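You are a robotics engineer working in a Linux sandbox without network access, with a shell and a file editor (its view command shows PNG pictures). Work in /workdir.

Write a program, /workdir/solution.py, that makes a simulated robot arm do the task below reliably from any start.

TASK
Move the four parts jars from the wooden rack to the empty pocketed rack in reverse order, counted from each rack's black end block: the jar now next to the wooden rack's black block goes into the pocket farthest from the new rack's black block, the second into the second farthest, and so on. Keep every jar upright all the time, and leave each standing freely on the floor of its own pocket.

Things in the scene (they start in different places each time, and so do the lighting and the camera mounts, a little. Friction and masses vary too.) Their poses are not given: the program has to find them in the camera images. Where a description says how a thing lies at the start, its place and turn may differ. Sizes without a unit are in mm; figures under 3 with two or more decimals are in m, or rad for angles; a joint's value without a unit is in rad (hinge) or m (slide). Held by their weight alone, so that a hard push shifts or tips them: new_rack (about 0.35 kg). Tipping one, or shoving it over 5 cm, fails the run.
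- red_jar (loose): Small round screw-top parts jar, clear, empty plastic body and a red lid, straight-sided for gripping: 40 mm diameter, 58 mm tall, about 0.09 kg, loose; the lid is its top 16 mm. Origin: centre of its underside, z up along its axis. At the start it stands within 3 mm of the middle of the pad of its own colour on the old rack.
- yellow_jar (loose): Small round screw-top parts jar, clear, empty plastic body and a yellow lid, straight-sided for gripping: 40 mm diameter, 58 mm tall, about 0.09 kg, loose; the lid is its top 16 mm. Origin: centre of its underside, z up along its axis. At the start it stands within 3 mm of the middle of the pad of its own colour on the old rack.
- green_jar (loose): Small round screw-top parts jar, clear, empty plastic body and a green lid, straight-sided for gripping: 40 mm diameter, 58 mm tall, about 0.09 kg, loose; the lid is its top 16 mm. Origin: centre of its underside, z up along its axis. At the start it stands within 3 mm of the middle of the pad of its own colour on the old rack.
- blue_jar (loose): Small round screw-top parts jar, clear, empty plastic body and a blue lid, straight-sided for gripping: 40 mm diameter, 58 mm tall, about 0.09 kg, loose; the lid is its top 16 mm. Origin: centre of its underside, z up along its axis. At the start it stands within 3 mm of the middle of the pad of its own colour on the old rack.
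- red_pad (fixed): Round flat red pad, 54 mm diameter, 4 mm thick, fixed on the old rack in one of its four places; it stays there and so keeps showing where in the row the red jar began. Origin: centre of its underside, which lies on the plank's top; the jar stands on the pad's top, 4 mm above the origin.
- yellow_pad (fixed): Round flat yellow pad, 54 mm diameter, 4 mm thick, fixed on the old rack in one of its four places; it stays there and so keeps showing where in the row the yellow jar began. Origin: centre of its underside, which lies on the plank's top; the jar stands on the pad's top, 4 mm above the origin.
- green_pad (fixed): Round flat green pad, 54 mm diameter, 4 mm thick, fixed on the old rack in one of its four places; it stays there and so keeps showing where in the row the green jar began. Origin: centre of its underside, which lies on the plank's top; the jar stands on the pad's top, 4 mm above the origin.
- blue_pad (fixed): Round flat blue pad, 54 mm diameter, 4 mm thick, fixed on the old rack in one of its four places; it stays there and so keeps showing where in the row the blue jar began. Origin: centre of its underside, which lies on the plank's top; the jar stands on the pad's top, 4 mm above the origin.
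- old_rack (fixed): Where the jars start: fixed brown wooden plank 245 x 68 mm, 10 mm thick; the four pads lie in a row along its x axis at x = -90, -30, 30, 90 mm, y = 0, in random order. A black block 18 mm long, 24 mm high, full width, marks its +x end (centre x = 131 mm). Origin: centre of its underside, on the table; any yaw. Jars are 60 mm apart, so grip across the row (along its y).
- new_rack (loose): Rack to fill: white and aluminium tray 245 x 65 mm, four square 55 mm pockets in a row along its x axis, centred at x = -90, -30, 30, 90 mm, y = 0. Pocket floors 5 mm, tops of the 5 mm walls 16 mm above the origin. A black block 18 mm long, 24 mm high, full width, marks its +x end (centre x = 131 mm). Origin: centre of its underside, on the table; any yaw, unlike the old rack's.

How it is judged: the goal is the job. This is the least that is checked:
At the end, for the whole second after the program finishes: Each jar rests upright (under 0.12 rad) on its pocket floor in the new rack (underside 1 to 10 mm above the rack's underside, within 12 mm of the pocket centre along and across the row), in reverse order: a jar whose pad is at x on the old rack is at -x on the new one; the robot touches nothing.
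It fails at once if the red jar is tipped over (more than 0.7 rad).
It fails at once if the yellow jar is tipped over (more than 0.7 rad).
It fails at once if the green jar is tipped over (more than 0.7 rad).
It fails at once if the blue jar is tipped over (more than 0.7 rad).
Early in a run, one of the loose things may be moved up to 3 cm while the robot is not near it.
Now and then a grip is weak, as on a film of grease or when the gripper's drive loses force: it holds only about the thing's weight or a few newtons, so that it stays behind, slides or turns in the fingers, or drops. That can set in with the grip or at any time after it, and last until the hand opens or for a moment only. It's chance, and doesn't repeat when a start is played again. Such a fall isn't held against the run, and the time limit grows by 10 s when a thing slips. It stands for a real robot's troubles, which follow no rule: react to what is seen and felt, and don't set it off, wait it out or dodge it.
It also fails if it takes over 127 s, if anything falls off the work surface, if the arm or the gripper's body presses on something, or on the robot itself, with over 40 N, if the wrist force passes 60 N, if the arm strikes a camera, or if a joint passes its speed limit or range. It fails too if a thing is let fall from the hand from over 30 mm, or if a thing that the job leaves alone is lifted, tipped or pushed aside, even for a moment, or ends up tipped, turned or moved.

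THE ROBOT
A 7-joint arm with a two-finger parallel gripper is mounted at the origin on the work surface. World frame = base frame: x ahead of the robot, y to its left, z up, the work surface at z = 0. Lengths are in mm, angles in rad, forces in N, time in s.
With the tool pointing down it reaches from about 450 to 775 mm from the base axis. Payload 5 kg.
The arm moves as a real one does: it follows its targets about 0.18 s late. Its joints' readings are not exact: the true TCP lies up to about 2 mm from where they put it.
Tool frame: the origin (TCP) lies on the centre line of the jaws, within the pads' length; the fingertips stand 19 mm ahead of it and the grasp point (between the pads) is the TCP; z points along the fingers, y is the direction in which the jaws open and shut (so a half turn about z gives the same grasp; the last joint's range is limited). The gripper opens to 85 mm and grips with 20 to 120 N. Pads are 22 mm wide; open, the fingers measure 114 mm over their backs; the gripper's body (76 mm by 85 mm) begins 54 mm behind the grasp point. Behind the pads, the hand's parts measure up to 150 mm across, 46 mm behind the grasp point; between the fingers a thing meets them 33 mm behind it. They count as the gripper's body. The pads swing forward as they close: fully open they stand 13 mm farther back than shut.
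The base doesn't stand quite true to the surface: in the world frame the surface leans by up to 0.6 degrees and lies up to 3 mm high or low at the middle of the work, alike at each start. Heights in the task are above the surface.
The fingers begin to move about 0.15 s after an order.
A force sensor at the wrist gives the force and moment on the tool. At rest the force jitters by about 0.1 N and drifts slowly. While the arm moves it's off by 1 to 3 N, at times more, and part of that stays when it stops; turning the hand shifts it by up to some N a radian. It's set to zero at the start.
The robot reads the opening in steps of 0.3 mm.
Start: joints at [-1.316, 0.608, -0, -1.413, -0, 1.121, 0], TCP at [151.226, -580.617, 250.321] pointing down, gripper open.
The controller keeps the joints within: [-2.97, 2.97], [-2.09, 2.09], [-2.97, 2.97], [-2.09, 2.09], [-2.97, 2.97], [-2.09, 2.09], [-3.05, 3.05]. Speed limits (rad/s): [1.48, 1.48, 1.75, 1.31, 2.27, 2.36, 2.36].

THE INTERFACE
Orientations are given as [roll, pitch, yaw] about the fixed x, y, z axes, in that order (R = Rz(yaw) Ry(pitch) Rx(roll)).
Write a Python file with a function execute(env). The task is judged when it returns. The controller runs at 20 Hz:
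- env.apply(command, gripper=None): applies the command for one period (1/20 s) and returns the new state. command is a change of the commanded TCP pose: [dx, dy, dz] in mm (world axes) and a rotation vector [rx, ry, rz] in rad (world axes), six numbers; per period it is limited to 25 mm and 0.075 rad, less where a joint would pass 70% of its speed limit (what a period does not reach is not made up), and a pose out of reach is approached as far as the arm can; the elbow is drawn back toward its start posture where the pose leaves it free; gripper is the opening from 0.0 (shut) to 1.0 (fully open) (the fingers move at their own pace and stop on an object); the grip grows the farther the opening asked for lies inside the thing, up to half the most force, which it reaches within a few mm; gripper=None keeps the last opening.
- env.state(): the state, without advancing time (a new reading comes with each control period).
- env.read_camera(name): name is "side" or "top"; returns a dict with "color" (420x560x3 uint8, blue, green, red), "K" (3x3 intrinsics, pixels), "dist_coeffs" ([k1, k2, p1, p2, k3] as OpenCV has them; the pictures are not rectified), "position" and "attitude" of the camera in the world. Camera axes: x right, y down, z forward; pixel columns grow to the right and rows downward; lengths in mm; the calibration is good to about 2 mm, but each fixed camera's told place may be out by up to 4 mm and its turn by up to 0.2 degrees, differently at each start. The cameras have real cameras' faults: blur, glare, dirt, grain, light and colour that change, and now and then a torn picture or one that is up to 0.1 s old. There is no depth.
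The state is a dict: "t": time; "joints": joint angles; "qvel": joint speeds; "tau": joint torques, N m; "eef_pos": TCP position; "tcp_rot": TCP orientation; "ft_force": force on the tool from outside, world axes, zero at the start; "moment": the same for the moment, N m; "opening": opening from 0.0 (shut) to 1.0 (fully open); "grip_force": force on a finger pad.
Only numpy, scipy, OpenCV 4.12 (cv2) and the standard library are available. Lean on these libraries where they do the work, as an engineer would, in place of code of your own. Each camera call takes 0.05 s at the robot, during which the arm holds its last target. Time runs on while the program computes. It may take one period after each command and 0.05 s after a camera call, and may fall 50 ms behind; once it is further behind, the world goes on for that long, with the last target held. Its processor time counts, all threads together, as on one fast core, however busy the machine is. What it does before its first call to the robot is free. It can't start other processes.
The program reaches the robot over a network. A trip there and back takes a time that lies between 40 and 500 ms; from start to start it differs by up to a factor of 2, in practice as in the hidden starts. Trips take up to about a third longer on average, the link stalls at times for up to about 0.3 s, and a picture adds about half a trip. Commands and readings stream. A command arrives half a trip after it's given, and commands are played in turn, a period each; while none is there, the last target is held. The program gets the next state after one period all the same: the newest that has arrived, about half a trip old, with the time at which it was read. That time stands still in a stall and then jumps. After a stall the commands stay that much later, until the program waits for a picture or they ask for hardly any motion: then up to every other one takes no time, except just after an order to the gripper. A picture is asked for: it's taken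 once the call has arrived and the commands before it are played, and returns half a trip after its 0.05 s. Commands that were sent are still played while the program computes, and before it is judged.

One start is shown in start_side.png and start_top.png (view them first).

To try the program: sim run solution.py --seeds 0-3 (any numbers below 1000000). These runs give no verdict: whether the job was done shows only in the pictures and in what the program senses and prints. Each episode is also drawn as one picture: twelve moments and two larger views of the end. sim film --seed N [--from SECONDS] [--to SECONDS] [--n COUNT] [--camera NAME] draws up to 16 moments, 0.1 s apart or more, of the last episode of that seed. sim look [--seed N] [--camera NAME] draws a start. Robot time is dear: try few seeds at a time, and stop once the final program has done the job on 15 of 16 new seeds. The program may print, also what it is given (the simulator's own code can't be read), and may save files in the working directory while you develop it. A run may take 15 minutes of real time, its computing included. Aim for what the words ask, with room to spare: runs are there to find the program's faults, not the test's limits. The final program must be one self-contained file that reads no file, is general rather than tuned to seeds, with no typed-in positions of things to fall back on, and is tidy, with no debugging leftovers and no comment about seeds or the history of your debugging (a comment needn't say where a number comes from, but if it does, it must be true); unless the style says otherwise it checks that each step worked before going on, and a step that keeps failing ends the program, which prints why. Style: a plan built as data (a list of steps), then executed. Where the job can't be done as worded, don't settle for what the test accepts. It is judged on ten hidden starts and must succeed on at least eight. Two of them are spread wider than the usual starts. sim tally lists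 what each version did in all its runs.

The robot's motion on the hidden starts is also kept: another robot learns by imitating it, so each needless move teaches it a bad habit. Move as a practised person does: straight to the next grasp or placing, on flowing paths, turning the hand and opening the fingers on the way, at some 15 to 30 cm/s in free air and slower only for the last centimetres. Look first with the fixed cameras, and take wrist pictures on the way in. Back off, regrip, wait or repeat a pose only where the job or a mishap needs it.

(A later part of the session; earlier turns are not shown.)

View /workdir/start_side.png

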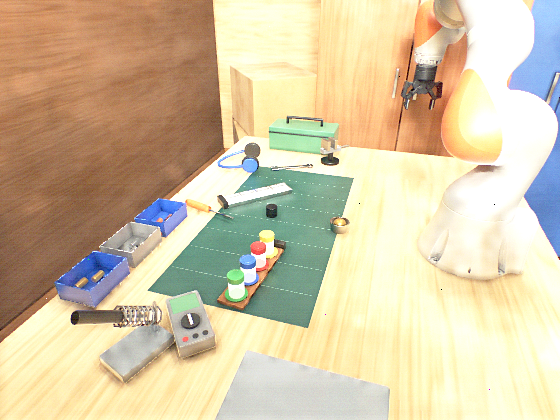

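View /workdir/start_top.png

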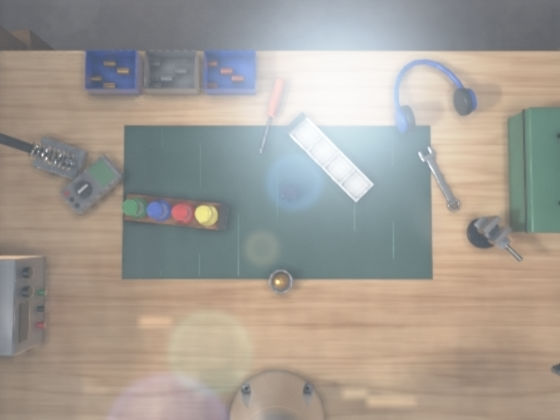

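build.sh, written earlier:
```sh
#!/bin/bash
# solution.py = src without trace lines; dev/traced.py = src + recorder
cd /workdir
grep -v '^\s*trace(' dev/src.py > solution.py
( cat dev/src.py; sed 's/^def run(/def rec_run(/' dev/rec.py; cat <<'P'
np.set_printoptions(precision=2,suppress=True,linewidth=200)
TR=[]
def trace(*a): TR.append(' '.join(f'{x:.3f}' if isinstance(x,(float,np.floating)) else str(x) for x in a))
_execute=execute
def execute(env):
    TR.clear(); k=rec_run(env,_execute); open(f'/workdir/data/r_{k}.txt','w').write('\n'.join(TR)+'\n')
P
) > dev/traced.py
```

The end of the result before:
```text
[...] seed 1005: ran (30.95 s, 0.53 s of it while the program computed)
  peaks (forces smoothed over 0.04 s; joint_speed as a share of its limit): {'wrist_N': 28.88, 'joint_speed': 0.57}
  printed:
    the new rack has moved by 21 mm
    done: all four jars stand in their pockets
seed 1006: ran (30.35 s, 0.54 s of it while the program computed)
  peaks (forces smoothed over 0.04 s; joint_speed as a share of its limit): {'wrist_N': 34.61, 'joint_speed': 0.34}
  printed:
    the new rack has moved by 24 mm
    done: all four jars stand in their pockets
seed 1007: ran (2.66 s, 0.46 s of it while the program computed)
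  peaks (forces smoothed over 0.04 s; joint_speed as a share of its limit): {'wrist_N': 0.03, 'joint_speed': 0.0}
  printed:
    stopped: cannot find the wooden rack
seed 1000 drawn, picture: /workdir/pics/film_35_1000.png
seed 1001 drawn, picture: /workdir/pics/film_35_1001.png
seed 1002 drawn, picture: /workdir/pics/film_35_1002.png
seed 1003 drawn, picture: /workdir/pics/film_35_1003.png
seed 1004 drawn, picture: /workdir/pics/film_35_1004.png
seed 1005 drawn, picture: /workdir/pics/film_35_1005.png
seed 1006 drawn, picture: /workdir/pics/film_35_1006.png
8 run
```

```bash
cd /workdir; cat dev/src.py
```

```bash
cd /workdir; cat dev/probe.py dev/t3.py dev/build.sh dev/ed.py; cat dev/mkset.py dev/mkset2.py; ls . dev data | head -150; sim tally
```

```text
"""Move four jars from the wooden rack into the pocketed tray, in reverse order.

The two fixed cameras locate both racks, and a list of steps is planned from that.  Further
pictures, taken on the way in and while the fingers move, follow whatever shifts.  Each jar
is set down by touch, and where it is then seen improves the aim for the next one.

Lengths are in mm, angles in rad, forces in N.  A rack's pose is (x, y, yaw).
"""
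import itertools
from collections import Counter, deque
from dataclasses import dataclass, field
from functools import cached_property

import cv2
import numpy as np
from scipy.spatial.transform import Rotation

cv2.setNumThreads(1)

# ---------------------------------------------------------------- the things

COLOURS = ("red", "yellow", "green", "blue")
CAMERAS = ("top", "side")
SLOTS = np.array([-90.0, -30.0, 30.0, 90.0])
JAR_RADIUS, JAR_HEIGHT, LID_HEIGHT = 20.0, 58.0, 16.0
PAD_RADIUS, PAD_TOP, PLANK_TOP = 27.0, 14.0, 10.0
HALF_LENGTH, PLANK_HALF_WIDTH, TRAY_HALF_WIDTH = 122.5, 34.0, 32.5
POCKET_HALF_WIDTH, POCKET_FLOOR, WALL_TOP = 27.5, 5.0, 16.0
BLOCK_X, BLOCK_TOP = 131.0, 24.0
UP = np.array([0.0, 0.0, 1.0])
HALF_TURN = np.array([0.0, 0.0, np.pi])


class Failure(Exception):
    """A step did not work; the message says why."""


def heading(angle):
    return np.stack([np.cos(angle), np.sin(angle)], axis=-1)


def at_height(xy, z):
    xy = np.asarray(xy, float)
    return np.concatenate([xy, np.full(xy.shape[:-1] + (1,), z)], axis=-1)


def lattice(*axes):
    return np.stack(np.meshgrid(*axes, indexing="ij"), axis=-1)


def to_world(pose, points):
    """Rack-frame points (n, 3) in the world, for one pose or an array of poses."""
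    x, y, yaw = np.moveaxis(np.asarray(pose, np.float32)[..., None], -2, 0)
    px, py, pz = np.asarray(points, np.float32).T
    c, s = np.cos(yaw), np.sin(yaw)
    return np.stack(np.broadcast_arrays(x + c * px - s * py, y + s * px + c * py, pz), axis=-1)


def to_local(pose, xy):
    return heading(pose[2] + np.array([0, np.pi / 2])) @ (xy - pose[:2])


def slot_xy(pose, x):
    return pose[:2] + x * heading(pose[2])


def ring(xy, radius, z, count=24):
    return at_height(xy + radius * heading(np.arange(count) * 2 * np.pi / count), z)


def jar_solid(xy, bottom, margin=0.0):
    heights = bottom - margin, bottom + JAR_HEIGHT + margin
    return np.vstack([ring(xy, JAR_RADIUS + margin, z) for z in heights])


def unit(vector):
    return vector / np.maximum(np.linalg.norm(vector, axis=-1, keepdims=True), 1e-9)


# ------------------------------------------------------------------ pictures

class View:
    """One calibrated picture, with the part of it that the robot hides."""

    def __init__(self, name, shot, links=()):
        self.name = name
        self.position = np.asarray(shot["position"], np.float32)
        self.axes = Rotation.from_euler("xyz", shot["attitude"]).as_matrix().astype(np.float32)
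        self.K = np.asarray(shot["K"], np.float32)
        picture = shot["color"]
        if np.any(shot["dist_coeffs"]):
            picture = cv2.undistort(picture, self.K, np.asarray(shot["dist_coeffs"]))
        self.image = cv2.GaussianBlur(picture.astype(np.float32), (3, 3), 0.6) + 4.0
        self.hidden = np.zeros(picture.shape[:2], np.uint8)
        circle = ring((0, 0), 1.0, 0.0, 12) @ self.axes.T
        for link in links:
            fill_hull(self.hidden, self.project(np.vstack([centre + r * circle for centre, r in link])))

    @cached_property
    def detail(self):
        """Brightness relative to its surroundings, which glare and shade leave much the same."""
        grey = np.log(cv2.cvtColor(self.image, cv2.COLOR_BGR2GRAY))
        clear = 1.001 - self.hidden.astype(np.float32)
        total, weight = (cv2.GaussianBlur(a, (0, 0), 4) for a in (grey * clear, clear))
        return grey - total / weight

    def project(self, points):
        points = np.asarray(points, np.float32)
        matrix = self.K @ np.c_[self.axes.T, -self.position @ self.axes]
        pixels = cv2.perspectiveTransform(points.reshape(-1, 1, 3), matrix)
        return pixels.reshape(points.shape[:-1] + (2,))

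    def colours_at(self, points):
        return sample(self.image, self.project(points))

    def free(self, solids):
        """1 for the pixels that are clear of the robot and of these convex point sets, else 0."""
        mask = self.hidden.copy()
        for solid in solids:
            fill_hull(mask, self.project(solid))
        return 1 - cv2.dilate(mask, np.ones((3, 3), np.uint8)).astype(np.float32)

    def window(self, points, margin):
        """Top left pixel and index of the part of the picture around some points."""
        pixels, size = self.project(points), np.array(self.hidden.shape[::-1])
        low = np.clip(pixels.min(axis=0) - margin, 0, size - 8).astype(int)
        high = np.clip(pixels.max(axis=0) + margin, low + 8, size).astype(int)
        return low.astype(np.float32), np.s_[low[1]:high[1], low[0]:high[0]]

    def weight(self, xy):
        """How far to trust this camera, by direction, about a place on the table: (2, 2)."""
        ray = at_height(xy, 0.0) - self.position
        along = ray[:2] / np.linalg.norm(ray)
        return (np.eye(2) - np.outer(along, along)) * abs(ray[2] / np.linalg.norm(ray)) ** 0.5


def sample(image, pixels):
    """Bilinear samples at an (m, n, 2) array of pixels."""
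    return cv2.remap(image, pixels.astype(np.float32), None, cv2.INTER_LINEAR,
                     borderMode=cv2.BORDER_REPLICATE)


def fill_hull(mask, pixels):
    hull = cv2.convexHull(np.round(pixels * 16).astype(np.int32))
    cv2.fillConvexPoly(mask, hull, 1, shift=4)


def tint(bgr, colour):
    """How strongly pixels show a lid colour, whatever the exposure."""
    b, g, r = np.moveaxis(np.log(bgr), -1, 0)
    if colour == "red":
        return r - g - np.abs(g - b)
    if colour == "yellow":
        return np.minimum(r, g) - b - 0.7 * np.abs(r - g)
    if colour == "green":
        return g - np.maximum(r, b)
    return b - np.maximum(r, g)


def peaks(score, count, spacing):
    """Indices of the highest local maxima of a 2-D array."""
    rows, cols = np.nonzero(score >= cv2.dilate(score, np.ones((spacing, spacing), np.uint8)))
    best = np.argsort(-score[rows, cols])[:count]
    return rows[best], cols[best]


# ----------------------------------------------------------- finding the racks

MAP_STEP = 5.0
MAP = lattice(np.arange(150.0, 920.0, MAP_STEP), np.arange(-720.0, 720.0, MAP_STEP))
WITHIN_REACH = abs(np.linalg.norm(MAP, axis=2) - 575) < 295


def edge(start, end, count):
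    """Points along a straight edge, each followed by its direction: (count, 6)."""
    start, span = np.array(start, float), np.subtract(end, start)
    points = start + (np.arange(count)[:, None] + 0.75) / (count + 0.5) * span
    return np.hstack([points, np.tile(span / np.linalg.norm(span), (count, 1))])


def polygon_edges(corners, spacing):
    """Edge points of a polygon that runs anticlockwise as the camera sees it."""
    return np.vstack([edge(a, b, min(20, int(np.linalg.norm(b - a) / spacing)))
                      for a, b in zip(corners, np.roll(corners, -1, axis=0))])


def box(x_range, half_width, top):
    return lattice(x_range, [-half_width, half_width], [0.0, top]).reshape(-1, 3)


def poses_around(pose, step, shifts, turns):
    shift = step * np.arange(-shifts, shifts + 1)
    return pose + lattice(shift, shift, step / 100 * np.arange(-turns, turns + 1)).reshape(-1, 3)


def edge_strengths(view, poses, groups, free, gap):
    """Contrast and visibility of every edge point at each of some nearly equal poses.

    A group is (edges, contrast), where contrast(inside, outside) rates the two colours.
    """
    strengths, seen = [], []
    middle = poses.mean(axis=0)
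    for edges, contrast in groups:
        points = edges[:, :3]
        tail, head = (view.project(to_world(middle, p)) for p in (points, points + edges[:, 3:]))
        inward = gap * unit(head - tail)[:, ::-1] * np.float32([1, -1])
        pixels = view.project(to_world(poses, points))
        strengths.append(contrast(sample(view.image, pixels + inward), sample(view.image, pixels - inward)))
        seen.append(sample(free, pixels))
    return np.hstack(strengths), np.hstack(seen)


def colour_step(inside, outside, grey_weight):
    """The size of a change of colour, with a mere change of brightness counting less."""
    step = inside - outside
    return np.linalg.norm(step - (1 - grey_weight) * step.mean(axis=-1, keepdims=True), axis=-1)


def block_contrast(inside, outside):
    """The block is darker and less green than what lies around it; a shadow is only darker."""
    (_, green, red), (_, green_out, red_out) = (np.moveaxis(np.log(c), -1, 0) for c in (inside, outside))
    return np.clip(0.5 * (green_out - green) + (green_out - red_out) - (green - red), -0.4, 0.6)


@dataclass
class Fit:
    pose: np.ndarray
    score: float
    support: float  # share of the rim that lies on a clear edge


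class Rack:
    """The edge model of a rack, and how to fit it to a picture."""
    name, half_width, top = "", 0.0, 0.0

    def own_edges(self, view, pose, level):
        raise NotImplementedError

    def own_solids(self, pose):
        return []

    def rim(self):
        x, y = HALF_LENGTH, self.half_width
        return polygon_edges(at_height([(x, y), (-x, y), (-x, -y), (x, -y)], self.top), 6.5)

    def block_edges(self, view, pose):
        """The black block's silhouette against the table."""
        corners = box([BLOCK_X - 9, BLOCK_X + 9], self.half_width, BLOCK_TOP)
        hull = cv2.convexHull(view.project(to_world(pose, corners)), clockwise=True, returnPoints=False)
        edges = polygon_edges(corners[hull.ravel()], 5.0)
        body = to_world(pose, box([-HALF_LENGTH, HALF_LENGTH + 4], self.half_width + 3, self.top + 3))
        body = cv2.convexHull(view.project(body))
        pixels = view.project(to_world(pose, edges[:, :3])).tolist()
        return edges[[cv2.pointPolygonTest(body, p, False) < 0 for p in pixels]], block_contrast

    def block_evidence(self, view, pose, solids):
        """How clearly the black block shows at the +x end of a pose."""
        free = view.free([*solids, *self.own_solids(pose)])
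        strength, seen = edge_strengths(view, poses_around(pose, 1.5, 1, 0),
                                        [self.block_edges(view, pose)], free, 2.0)
        return np.max((strength * seen).sum(axis=1) / (seen.sum(axis=1) + 4))

    def fit(self, view, pose, solids, with_block):
        """Search for the nearby pose that fits best, coarse to fine."""
        spots = lattice(np.linspace(-110, 110, 23), np.linspace(-40, 40, 9), [self.top])
        level = np.percentile(view.colours_at(to_world([pose], spots.reshape(-1, 3))), 80)
        groups = self.own_edges(view, pose, level)
        if with_block:
            groups.append(self.block_edges(view, pose))
            if to_local(pose, view.position[:2])[0] > HALF_LENGTH:  # the block's top hides the rim's end
                rim = groups[0][0]
                rim[rim[:, 0] == HALF_LENGTH, 2] = BLOCK_TOP
        start, weight = pose[:2], view.weight(pose[:2]) * (1.0 if with_block else 0.15)
        for step, shifts in ((3.0, 5), (1.5, 2), (0.5, 2)):
            poses = poses_around(pose, step, shifts, 2)
            free = view.free([*solids, *self.own_solids(pose)])
            strength, seen = edge_strengths(view, poses, groups, free, 1.5 if step > 2 else 1.0)
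            score = (np.arcsinh(strength / 0.1) * seen).sum(axis=1) / (seen.sum(axis=1) + 5)
            shift = poses[:, :2] - start
            best = np.argmax(score - 0.001 * ((shift @ weight) * shift).sum(axis=1))
            pose = poses[best]
        strength, seen = (a[best, :len(self.rim())] for a in (strength, seen))
        return Fit(pose, score[best], (strength > 0.08) @ seen / (seen.sum() + 1))

    def locate(self, views, guess, solids=()):
        """The rack's pose as each camera gives it, with +x toward the black block."""
        for _ in range(2):
            guess = self.fit(views[0], guess, solids, False).pose
        rough = [guess, self.fit(views[1], guess, solids, False).pose]
        lead = sum(self.block_evidence(view, pose, solids) - self.block_evidence(view, pose + HALF_TURN, solids)
                   for view, pose in zip(views, rough))

        def disagreement(fits):
            gap = fits[0].pose[:2] - fits[1].pose[:2]
            return gap @ views[1].weight(guess[:2]) @ gap

        fits = max(([self.fit(view, pose + HALF_TURN * (lead < 0), solids, True) for view in views]
                    for pose in rough), key=lambda f: f[0].score + f[1].score - 0.001 * disagreement(f))
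        if fits[0].support + 0.4 * fits[1].support < 0.9:
            raise Failure(f"cannot find the {self.name}")
        if disagreement(fits) > 22 ** 2:
            raise Failure(f"the cameras disagree about the {self.name}")
        if abs(lead) < 0.04:
            raise Failure(f"cannot tell at which end the {self.name} has its black block")
        return {view.name: fit.pose for view, fit in zip(views, fits)}


class Plank(Rack):
    name, half_width, top = "wooden rack", PLANK_HALF_WIDTH, PLANK_TOP

    def own_edges(self, view, pose, level):
        def contrast(inside, outside):
            return 2 * colour_step(inside, outside, 0.4) / level

        pads = [polygon_edges(ring((x, 0), PAD_RADIUS, PAD_TOP - 2, 16), 10.0) for x in SLOTS]
        return [(np.vstack([self.rim(), *pads]), contrast)]

    def own_solids(self, pose):
        return [jar_solid(slot_xy(pose, x), PAD_TOP, -4.0) for x in SLOTS]


class Tray(Rack):
    name, half_width, top = "new rack", TRAY_HALF_WIDTH, WALL_TOP

    def own_edges(self, view, pose, level):
        def whiter(inside, outside):
            return np.maximum((inside - outside) @ np.float32([0.5, 0.2, 0.3]) / level, 0)

        def rim_contrast(inside, outside):
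            return np.maximum(whiter(inside, outside), colour_step(inside, outside, 0.2) / level)

        groups = [(self.rim(), rim_contrast)]
        sight = np.r_[to_local(pose, view.position[:2]), view.position[2]]
        if sight[2] < 0.8 * np.linalg.norm(sight):
            # Seen at a slant, the white floors stand out against the far walls.
            square = POCKET_HALF_WIDTH * np.array([(1, 1), (-1, 1), (-1, -1), (1, -1)])
            floors = np.vstack([polygon_edges(at_height(square + (x, 0), POCKET_FLOOR), 9.0) for x in SLOTS])
            at_rim = floors[:, :2] + sight[:2] / sight[2] * (WALL_TOP - POCKET_FLOOR)
            at_rim[:, 0] -= np.repeat(SLOTS, len(floors) // 4)
            groups.append((floors[abs(at_rim).max(axis=1) < POCKET_HALF_WIDTH - 1], whiter))
        return groups


def guess_row(view):
    """The likeliest row of four coloured spots: its merit, pose, and colours along +x."""
    image = view.colours_at(at_height(MAP, JAR_HEIGHT if view.name == "side" else 0.6 * JAR_HEIGHT))
< truncated lines 347-840 >
...it short."""
        ticks, self.speed = schedule(path, limit, self.speed, last_speed), 0.0
        for pose in ticks:
            self.command(pose)
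            if stop():
                return True
        self.speed = last_speed
        return False

    def relieve(self):
        """Take back the travel that was ordered beyond a contact."""
        self.command(raised(self.pose, np.clip(self.state["eef_pos"][2] + 0.3 - self.pose[2], 0, 12)))

    def resync(self):
        """At rest, adopt the measured place if the controller has cut a move short."""
        if np.linalg.norm(self.state["eef_pos"] - self.pose[:3]) > 3:
            trace("RESYNC", self.state["eef_pos"] - self.pose[:3])
            self.pose[:3] = self.state["eef_pos"]

    def hold(self, seconds, until=lambda: False):
        """Stay in place; returns whether until() came true in time."""
        self.speed = 0.0
        for _ in range(round(seconds / PERIOD)):
            self.command(self.pose)
            if until():
                return True
        return False


# -------------------------------------------------------------------- the job

GRIP_HEIGHT = 40.0  # of the TCP above the jar's underside
HOVER = 45.0  # the hand comes straight down from this far above a grasp or a placing
TRAVEL_HEIGHT = 135.0  # a carried jar clears the others by over 20 mm
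LOOKOUT_HEIGHT = 230.0
APPROACH_WIDTH, RELEASE_WIDTH = 68.0, 58.0
GRIP_WIDTH = 39.2  # a light grip, which gives a little when the jar is set down
APPROACH_SPEED, FEEL_SPEED, TOUCH_SPEED = 110.0, 15.0, 7.0
MAX_FAILURES = 4


@dataclass(frozen=True)
class Step:
    action: str
    jar: Jar = None

    def __str__(self):
        return self.action.replace("_", " ") + (f" ({self.jar.colour} jar)" if self.jar else "")


def transfer(jar):
    return [Step(action, jar) for action in ("reach", "grip", "carry", "set_down", "release")]


FINISH = [Step("withdraw"), Step("inspect")]


class Mishap(Failure):
    """A failure that can be made good by moving this jar anew."""

    def __init__(self, message, jar):
        super().__init__(message)
        self.jar = jar


def choose_hold(hand, scene, jar):
    """The hand's yaw at the grasp, its yaw at the pocket, and its lean all the while.

    Best is a plumb hand that grips across both rows and turns little.  It leans where
    a place is out of the plumb hand's reach, and turns aside where a jar is in the way.
    """
    turns = np.radians(np.arange(-180, 181, 10))
    leans = np.linspace(-0.45, 0.45, 19)
    others = np.array([other.xy for other in scene.jars if other is not jar])

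    def options(xy, bottom, row):
        yaws = row + np.pi * np.round((np.arctan2(xy[1], xy[0]) - row) / np.pi) + turns
        poses = lattice(xy[:1], xy[1:], [bottom + GRIP_HEIGHT], yaws, leans)[0, 0, 0]
        reach, bearing = wrist_reach(poses)
        fingers = xy + np.array([-42, 42])[:, None, None] * heading(yaws + np.pi / 2)
        gap = np.linalg.norm(fingers[:, :, None] - others, axis=3).min(axis=(0, 2))
        cost = (3 * abs(np.sin(turns)) + 0.5 * np.maximum(48 - gap, 0))[:, None]
        cost = cost + 0.3 * np.maximum(0, np.maximum(WRIST_NEAR - reach, reach - WRIST_FAR))
        return yaws, cost + 20 * np.maximum(abs(poses[..., 3] - bearing) - 2.4, 0)

    pick_yaws, pick_cost = options(jar.xy, jar.bottom, (scene.plank if jar.bottom == PAD_TOP else scene.tray)[2])
    place_yaws, place_cost = options(scene.pocket(jar), POCKET_FLOOR, scene.tray[2])
    turning = 0.3 * abs(pick_yaws - hand[3])[:, None] + 0.6 * abs(pick_yaws[:, None] - place_yaws)
    cost = pick_cost[:, None] + place_cost + turning[..., None] + 4 * abs(leans)
    pick, place, lean = np.unravel_index(np.argmin(cost), cost.shape)
    return pick_yaws[pick], place_yaws[place], leans[lean]


class Job:
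    """The steps of the plan.  Each checks its own result and raises a Failure if it is bad."""

    def __init__(self, env):
        self.arm = Arm(env)
        self.scene = self.survey()
        self.placing = None  # of the jar being moved
        self.firm_force, self.has_slid = 0.0, False
        self.floor_offset = None  # felt height of the pocket floors less the nominal one

    def survey(self):
        for attempt in range(MAX_FAILURES):
            try:
                return Scene(self.arm.look())
            except Failure:
                if attempt == MAX_FAILURES - 1:
                    raise

    def plan(self):
        """All the steps, working along the row from the end that makes the shorter way."""
        def way(jars):
            stops = [self.arm.pose[:2]] + [xy for jar in jars for xy in (jar.xy, self.scene.pocket(jar))]
            return np.linalg.norm(np.diff(stops, axis=0), axis=1).sum()

        jars = min(self.scene.jars, self.scene.jars[::-1], key=way)
        return [step for jar in jars for step in transfer(jar)] + FINISH

    def come_down(self, target, speeds, threshold, abort=lambda: False):
        """Go down to a pose at speeds given as {height: speed}; returns whether something was met."""
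        arm = self.arm

        def stop():
            if arm.link_stalled():
                arm.hold(1.0, lambda: not arm.link_stalled())
            return arm.touching(threshold) or abort()

        if np.linalg.norm(target[:2] - arm.pose[:2]) > 4:
            arm.hold(PERIOD)
            arm.follow(line(arm.pose, np.r_[target[:2], arm.pose[2], target[3:]]))
        path = line(arm.pose, target)
        stopped = arm.follow(path, np.interp(path[:, 2], *zip(*speeds.items())), stop=stop)
        touched = arm.touching(threshold)
        if stopped:
            arm.relieve()
        return touched

    def rise(self, height):
        self.arm.follow(line(self.arm.pose, raised(self.arm.pose, max(height - self.arm.pose[2], 0))))

    def look_clear_of(self, xy):
        """Swing the arm out of both cameras' way to a place, and look."""
        arm = self.arm
        bearing = np.arctan2(xy[1], xy[0]) - 0.8
        turn = bearing - wrist_reach(arm.pose)[1]
        if turn < -0.1:
            lookout = np.r_[560 * heading(bearing), LOOKOUT_HEIGHT, arm.pose[3] + turn, arm.pose[4]]
            arm.follow(arch(arm.pose, lookout, LOOKOUT_HEIGHT))
            arm.hold(0.15)
        return arm.look()

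    def reach(self, jar):
        """Bring the open fingers around a jar, checking on the way in that it has not moved."""
        arm, scene = self.arm, self.scene

        def grasp():
            yaw, place_yaw, lean = choose_hold(arm.pose, scene, jar)
            self.placing = Placing(yaw, place_yaw)
            return np.r_[jar.xy, jar.bottom + GRIP_HEIGHT, yaw, lean]

        def open_on_the_way():
            if arm.pose[2] > PAD_TOP + JAR_HEIGHT:
                arm.jaws = APPROACH_WIDTH

        jar.placing = None
        hover = raised(grasp(), HOVER * (2 if arm.pose[2] >= LOOKOUT_HEIGHT else 1))
        arm.follow(arch(arm.pose, hover, TRAVEL_HEIGHT), last_speed=APPROACH_SPEED, stop=open_on_the_way)
        scene.track_jar(jar, arm.look(["side"]))
        target = grasp()
        if self.come_down(target, {target[2] + 40: APPROACH_SPEED, target[2] + 60: 180}, 8.0):
            raise Mishap("the fingers met something", jar)

    def grip(self, jar):
        """Close on a jar, looking at the tray while the fingers move; a slack grip is taken again."""
        arm = self.arm
        for _ in range(2):
            arm.set_jaws(GRIP_WIDTH)
            jar.held = True
            self.scene.update(arm.look())
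            if arm.hold(1.0, lambda: arm.state["grip_force"] > 8 and arm.opening < 2 * JAR_RADIUS + 2):
                arm.resync()
                self.firm_force, self.has_slid = arm.state["grip_force"], False
                return
            message = f"no firm grip ({arm.state['grip_force']:.0f} N at {arm.opening:.0f} mm)"
            self.let_go(jar)
        raise Mishap(message, jar)

    def starts_to_slide(self):
        """The pad force falls when a jar slides down in the fingers; true the first time it does."""
        if self.has_slid or self.arm.state["grip_force"] > self.firm_force - 0.6:
            return False
        self.has_slid = True
        return True

    def grip_is_gone(self):
        return self.arm.recent("grip_force", 3).max() < 0.1

    def check_held(self, jar):
        """If the pads feel nothing, close a little further to tell an empty hand from a slack one."""
        arm = self.arm
        if not self.grip_is_gone():
            return
        lost_at = arm.state["eef_pos"][:2].copy()
        arm.set_jaws(GRIP_WIDTH - 4)
        if arm.hold(0.8, lambda: arm.opening < GRIP_WIDTH - 2):
            jar.held = False
            if np.linalg.norm(lost_at - jar.xy) > 30:
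                jar.xy, jar.bottom = lost_at, 0.0
            raise Mishap("the jar slipped from the fingers", jar)
        arm.set_jaws(GRIP_WIDTH)

    def carry(self, jar):
        """Take a jar to above its pocket, checking on the way in that the tray has not moved."""
        arm, scene = self.arm, self.scene
        lift_off = arm.pose[2] + 3

        def lost():
            if arm.state["eef_pos"][2] < lift_off:
                self.firm_force = max(arm.state["grip_force"], 8)
            self.starts_to_slide()
            return self.grip_is_gone()

        def way():
            hover = np.r_[scene.aim(jar, self.placing), POCKET_FLOOR + GRIP_HEIGHT + HOVER,
                          self.placing.place_yaw, arm.pose[4]]
            return arch(arm.pose, hover, TRAVEL_HEIGHT)

        if arm.follow(way(), last_speed=APPROACH_SPEED, stop=lost):
            self.check_held(jar)
            arm.follow(way())
        trace("forces", self.firm_force, arm.state["grip_force"])
        if not scene.track_tray(arm.look(["side"])) and not any(other.placing for other in scene.jars):
            if not scene.track_tray(self.look_clear_of(scene.tray[:2])):
                raise Failure("the new rack cannot be recognised any more")
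            arm.follow(way(), last_speed=APPROACH_SPEED)

    def set_down(self, jar):
        """Lower a jar until it touches its pocket's floor, edging off a wall if it meets one."""
        arm, scene = self.arm, self.scene
        floor = POCKET_FLOOR + GRIP_HEIGHT + (self.floor_offset or 0.0)
        from_pad = jar.bottom == PAD_TOP
        doubt = 0.0 if from_pad and self.floor_offset is not None else 2.5  # about the floor's height
        feel_from = floor + WALL_TOP - POCKET_FLOOR + 3.5 + doubt
        xy = scene.aim(jar, self.placing)
        for _ in range(MAX_FAILURES):
            had_slid = self.has_slid
            if had_slid or not from_pad:
                feel_from = arm.pose[2]
            speeds = {floor + doubt - 0.5: TOUCH_SPEED, floor + doubt: FEEL_SPEED,
                      feel_from: FEEL_SPEED, feel_from + 0.5: APPROACH_SPEED}
            target = np.r_[xy, floor - 3.5 - 2 * doubt, arm.pose[3:]]
            touched = self.come_down(target, speeds, 3.5, abort=self.starts_to_slide)
            self.check_held(jar)
            height = arm.pose[2] - floor
            trace("touch", touched, height, arm.pose, self.has_slid)
            if height < 4 + doubt:
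                if touched and from_pad and not self.has_slid:
                    self.floor_offset = arm.pose[2] - POCKET_FLOOR - GRIP_HEIGHT
                return
            if not touched:
                continue
            if had_slid:
                print(f"the {jar.colour} jar slid in the fingers and met the floor {height:.0f} mm early")
                return
            print(f"the {jar.colour} jar met a wall of its pocket")
            arm.hold(0.15)
            axes = heading(scene.tray[2] + np.arange(4) * np.pi / 2)
            trace("contact", axes @ arm.contact_point())
            xy = xy - 8 * axes[np.argmax(axes @ arm.contact_point())]
            if from_pad:
                self.placing.error = scene.pocket(jar) - xy
            self.rise(arm.pose[2] + 5)
            feel_from = arm.pose[2]
        raise Failure(f"the {jar.colour} jar does not go into its pocket")

    def let_go(self, jar):
        """Open the hand, and look at the other jars while the fingers move."""
        arm = self.arm
        arm.set_jaws(RELEASE_WIDTH)
        self.scene.update(arm.look())
        jar.held = False
        if not arm.hold(2.0, lambda: arm.opening > 2 * JAR_RADIUS + 5):
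            raise Failure("the fingers do not open")
        arm.resync()

    def release(self, jar):
        self.placing.xy = self.arm.pose[:2].copy()
        jar.xy, jar.bottom, jar.placing = self.scene.pocket(jar), POCKET_FLOOR, self.placing
        self.let_go(jar)

    def find(self, jar):
        """Find a jar after a mishap; the arm only moves aside if the jar has left its pad."""
        arm, scene = self.arm, self.scene
        arm.jaws = APPROACH_WIDTH
        if jar.bottom == PAD_TOP:
            self.rise(TRAVEL_HEIGHT)
            arm.hold(0.15)
            found = scene.search(jar, arm.look(["side"]), jar.xy, 30, PAD_TOP, pull=0.003)
            trace("stayed", found, found.xy - jar.xy)
            if found.clear() and np.linalg.norm(found.xy - jar.xy) < 9:
                return
        views = self.look_clear_of(jar.xy)
        for lost in [jar, *scene.update(views)]:
            if not scene.find_again(lost, views) and not scene.find_again(lost, arm.look()):
                raise Failure(f"the {lost.colour} jar is nowhere to be seen upright")

    def withdraw(self):
        self.rise(TRAVEL_HEIGHT)

    def inspect(self):
        """Check that every jar is in its pocket; a doubt is settled with the arm out of the way."""
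        scene = self.scene

        def misplaced(views):
            missing = scene.update(views)
            return [jar for jar in scene.jars if jar in missing or scene.off_centre(jar, jar.xy) > 11]

        wrong = misplaced(self.arm.look())
        if wrong:
            wrong = misplaced(self.look_clear_of(wrong[0].xy))
        if wrong:
            raise Mishap(f"the {wrong[0].colour} jar is not in its pocket", wrong[0])


def run(job):
    """Work through the plan; after a mishap, that jar is found again and its transfer redone."""
    steps, mishaps = job.plan(), Counter()
    while steps:
        step = steps.pop(0)
        trace(str(step), job.arm.state["t"])
        try:
            getattr(job, step.action)(*([step.jar] if step.jar else []))
        except Mishap as mishap:
            jar = mishap.jar
            mishaps[jar] += 1
            if mishaps[jar] == MAX_FAILURES:
                raise Failure(f"{step} keeps failing: {mishap}") from None
            print(f"{step}: {mishap}; trying again")
            others = [later for later in steps if later.jar not in (jar, None)]
            steps = [Step("find", jar), *transfer(jar), *others, *FINISH]


def execute(env):
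    try:
        run(Job(env))
        print("done: all four jars stand in their pockets")
    except Failure as failure:
        print(f"stopped: {failure}")
```

```text
import numpy as np, pickle, time, os
def execute(env):
    out=[]
    print(env.state())
    for i in range(3):
        for c in ("top","side"):
            d=env.read_camera(c); d=dict(d); d['name']=c; d['t']=env.state()['t']; out.append(d)
    print([round(d['t'],2) for d in out])
    for d in out[:2]: print({k:v for k,v in d.items() if k!='color'})
    pickle.dump(out,open('/workdir/data/p_%d.pkl'%(int(abs(out[0]['position'][0]*1e4))%100000),'wb'))
import sys,pickle,time; sys.path.insert(0,'.')
from solution import *
np.set_printoptions(precision=1,suppress=True,linewidth=200)
S=pickle.load(open('data/set.pkl','rb')); R=pickle.load(open('data/res.pkl','rb')); A=[]
for s,d in S.items():
    try: sc=Scene([View(c,d[c]) for c in CAMERAS])
    except Failure as f: print(s,f); continue
    o=np.array([j.xy-slot_xy(sc.plank,j.pad) for j in sc.jars]); A+=list(o)
    if abs(o).max()>5 or [j.colour for j in sc.jars]!=R[s][4] or np.cos(sc.tray[2]-R[s][2][2])<.99: print(s,o.ravel())
print(np.mean(A,0),np.std(A,0))
#!/bin/bash
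# solution.py = src without trace lines; dev/traced.py = src + recorder
cd /workdir
grep -v '^\s*trace(' dev/src.py > solution.py
( cat dev/src.py; sed 's/^def run(/def rec_run(/' dev/rec.py; cat <<'P'
np.set_printoptions(precision=2,suppress=True,linewidth=200)
TR=[]
def trace(*a): TR.append(' '.join(f'{x:.3f}' if isinstance(x,(float,np.floating)) else str(x) for x in a))
_execute=execute
def execute(env):
    TR.clear(); k=rec_run(env,_execute); open(f'/workdir/data/r_{k}.txt','w').write('\n'.join(TR)+'\n')
P
) > dev/traced.py
s=open('/workdir/dev/src.py').read()
def rep(a,b):
    global s
    assert s.count(a)==1,(s.count(a),a); s=s.replace(a,b)
def cut(a,b,new):
    global s
    i=s.index(a); j=s.index(b,i); s=s[:i]+new+s[j:]
def save():
    import os
    open('/workdir/dev/src.py','w').write(s); os.system('/workdir/dev/build.sh')
import sys; sys.path.insert(0,'dev')
from mat import *
M=np.array([[350,400,0],[750,400,0],[750,-400,0],[350,-400,0.]])
D=pickle.load(open('data/s0.pkl','rb'))
nom={'top':([450,0,1195],[-3.085,0,-1.57]),'side':([238,968,613],[-2.088,0,-2.86])}
out={}
for s in range(80):
    out[s]={}
    for d0 in D[:2]:
        c=d0['name']; d=dict(d0); d['color']=cv2.imread(f'looks/{c}_{s}.png'); x0=np.r_[nom[c][0],nom[c][1]]
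        mk=lambda x: dict(d,position=x[:3],attitude=x[3:])
        C=corners(d['color'],proj(mk(x0),M)); C=corners(d['color'],C,3)
        r=least_squares(lambda x:np.r_[(proj(mk(x),M)-C).ravel()/.3,(x-x0)/[12,12,12,.03,.03,.03]],x0,x_scale=[12,12,12,.03,.03,.03])
        out[s][c]=mk(r.x)
        if r.cost>10: print(s,c,r.cost,r.x.round(2))
pickle.dump(out,open('data/set.pkl','wb'))
import sys; sys.path.insert(0,'dev')
from mat import *
from scipy.optimize import minimize
M=np.array([[350,400,0],[750,400,0],[750,-400,0],[350,-400,0.]])
S=pickle.load(open('data/set.pkl','rb'))
nom={'top':([450,0,1195],[-3.085,0,-1.57]),'side':([238,968,613],[-2.088,0,-2.86])}
sc=np.array([12,12,12,.02,.02,.02]); rng=np.random.default_rng(0)
for s,c in [(k,'side') for k in (3,4,7,18,20,24,37,41,45,52,53,74,79)]+[(57,'top'),(74,'top')]:
    d=S[s][c]; x0=np.r_[nom[c][0],nom[c][1]]; mk=lambda x: dict(d,position=x[:3],attitude=x[3:]); best=None
    for k in range(25):
        C=corners(d['color'],proj(mk(x0+rng.normal(size=6)*sc*.6),M),8); C=corners(d['color'],C,3)
        r=least_squares(lambda x:np.r_[(proj(mk(x),M)-C).ravel()/.3,(x-x0)/sc],x0,x_scale=sc)
        if best is None or r.cost<best.cost: best=r
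    print(s,c,round(best.cost,1)); S[s][c]=mk(best.x)
pickle.dump(S,open('data/set.pkl','wb'))
.:
data
dev
keep
looks
pics
solution.py
start_side.png
start_top.png

data:
r_19482.pkl
r_19482.txt
r_21429.pkl
r_21429.txt
r_30465.pkl
r_30465.txt
r_359.pkl
r_359.txt
r_38318.pkl
r_38318.txt
r_43007.pkl
r_43007.txt
r_54827.pkl
r_54827.txt
r_62173.pkl
r_62173.txt
r_65357.pkl
r_65357.txt
r_71487.pkl
r_71487.txt
r_89364.pkl
r_89364.txt
r_91729.pkl
r_91729.txt
r_93366.pkl
r_93366.txt
r_99006.pkl
r_99006.txt
res.pkl
s0.pkl
s1.pkl
s2.pkl
s3.pkl
set.pkl

dev:
build.sh
dump.py
ed.py
exp1.py
exp1_main.py
exp2.py
exp3.py
inj.py
m.py
mat.py
mkset.py
mkset2.py
motion.py
pics.py
probe.py
rec.py
show.py
show2.py
src.py
t1.py
t2.py
t3.py
t4.py
t5.py
t6.py
t7.py
t8.py
t9.py
tear.py
traced.py
vision.py
version 1, dev/probe.py: 4 runs, on seeds 0-3; peak wrist force 0 N, highest fall 0 mm, largest shift of a thing to be left alone 0 mm
version 2, dev/exp1.py: 1 runs, on seeds 0; peak wrist force 64 N, highest fall 2 mm, largest shift of a thing to be left alone 0 mm
version 3, dev/traced.py: 2 runs, on seeds 0-1; peak wrist force 29 N, highest fall 0 mm, largest shift of a thing to be left alone 0 mm
version 4, dev/exp2.py: 1 runs, on seeds 2; peak wrist force 63 N, highest fall 0 mm, largest shift of a thing to be left alone 0 mm
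version 5, dev/traced.py: 6 runs, on seeds 2-7; peak wrist force 35 N, highest fall 0 mm, largest shift of a thing to be left alone 0 mm
version 6, dev/exp3.py: 1 runs, on seeds 3; peak wrist force 34 N, highest fall 74 mm, largest shift of a thing to be left alone 0 mm
version 7, dev/traced.py: 6 runs, on seeds 9,12,18,29,32,77; peak wrist force 30 N, highest fall 6 mm, largest shift of a thing to be left alone 0 mm
version 8, dev/traced.py: 3 runs, on seeds 9,29,77; peak wrist force 30 N, highest fall 0 mm, largest shift of a thing to be left alone 0 mm
version 9, dev/exp3.py: 1 runs, on seeds 1; peak wrist force 10 N, highest fall 0 mm, largest shift of a thing to be left alone 0 mm
version 10, dev/exp3.py: 1 runs, on seeds 1; peak wrist force 30 N, highest fall 44 mm, largest shift of a thing to be left alone 0 mm
version 11, dev/exp3.py: 1 runs, on seeds 7; peak wrist force 34 N, highest fall 0 mm, largest shift of a thing to be left alone 0 mm
version 12, solution.py as it stands: 8 runs, on seeds 1000-1007; peak wrist force 35 N, highest fall 0 mm, largest shift of a thing to be left alone 0 mm
```

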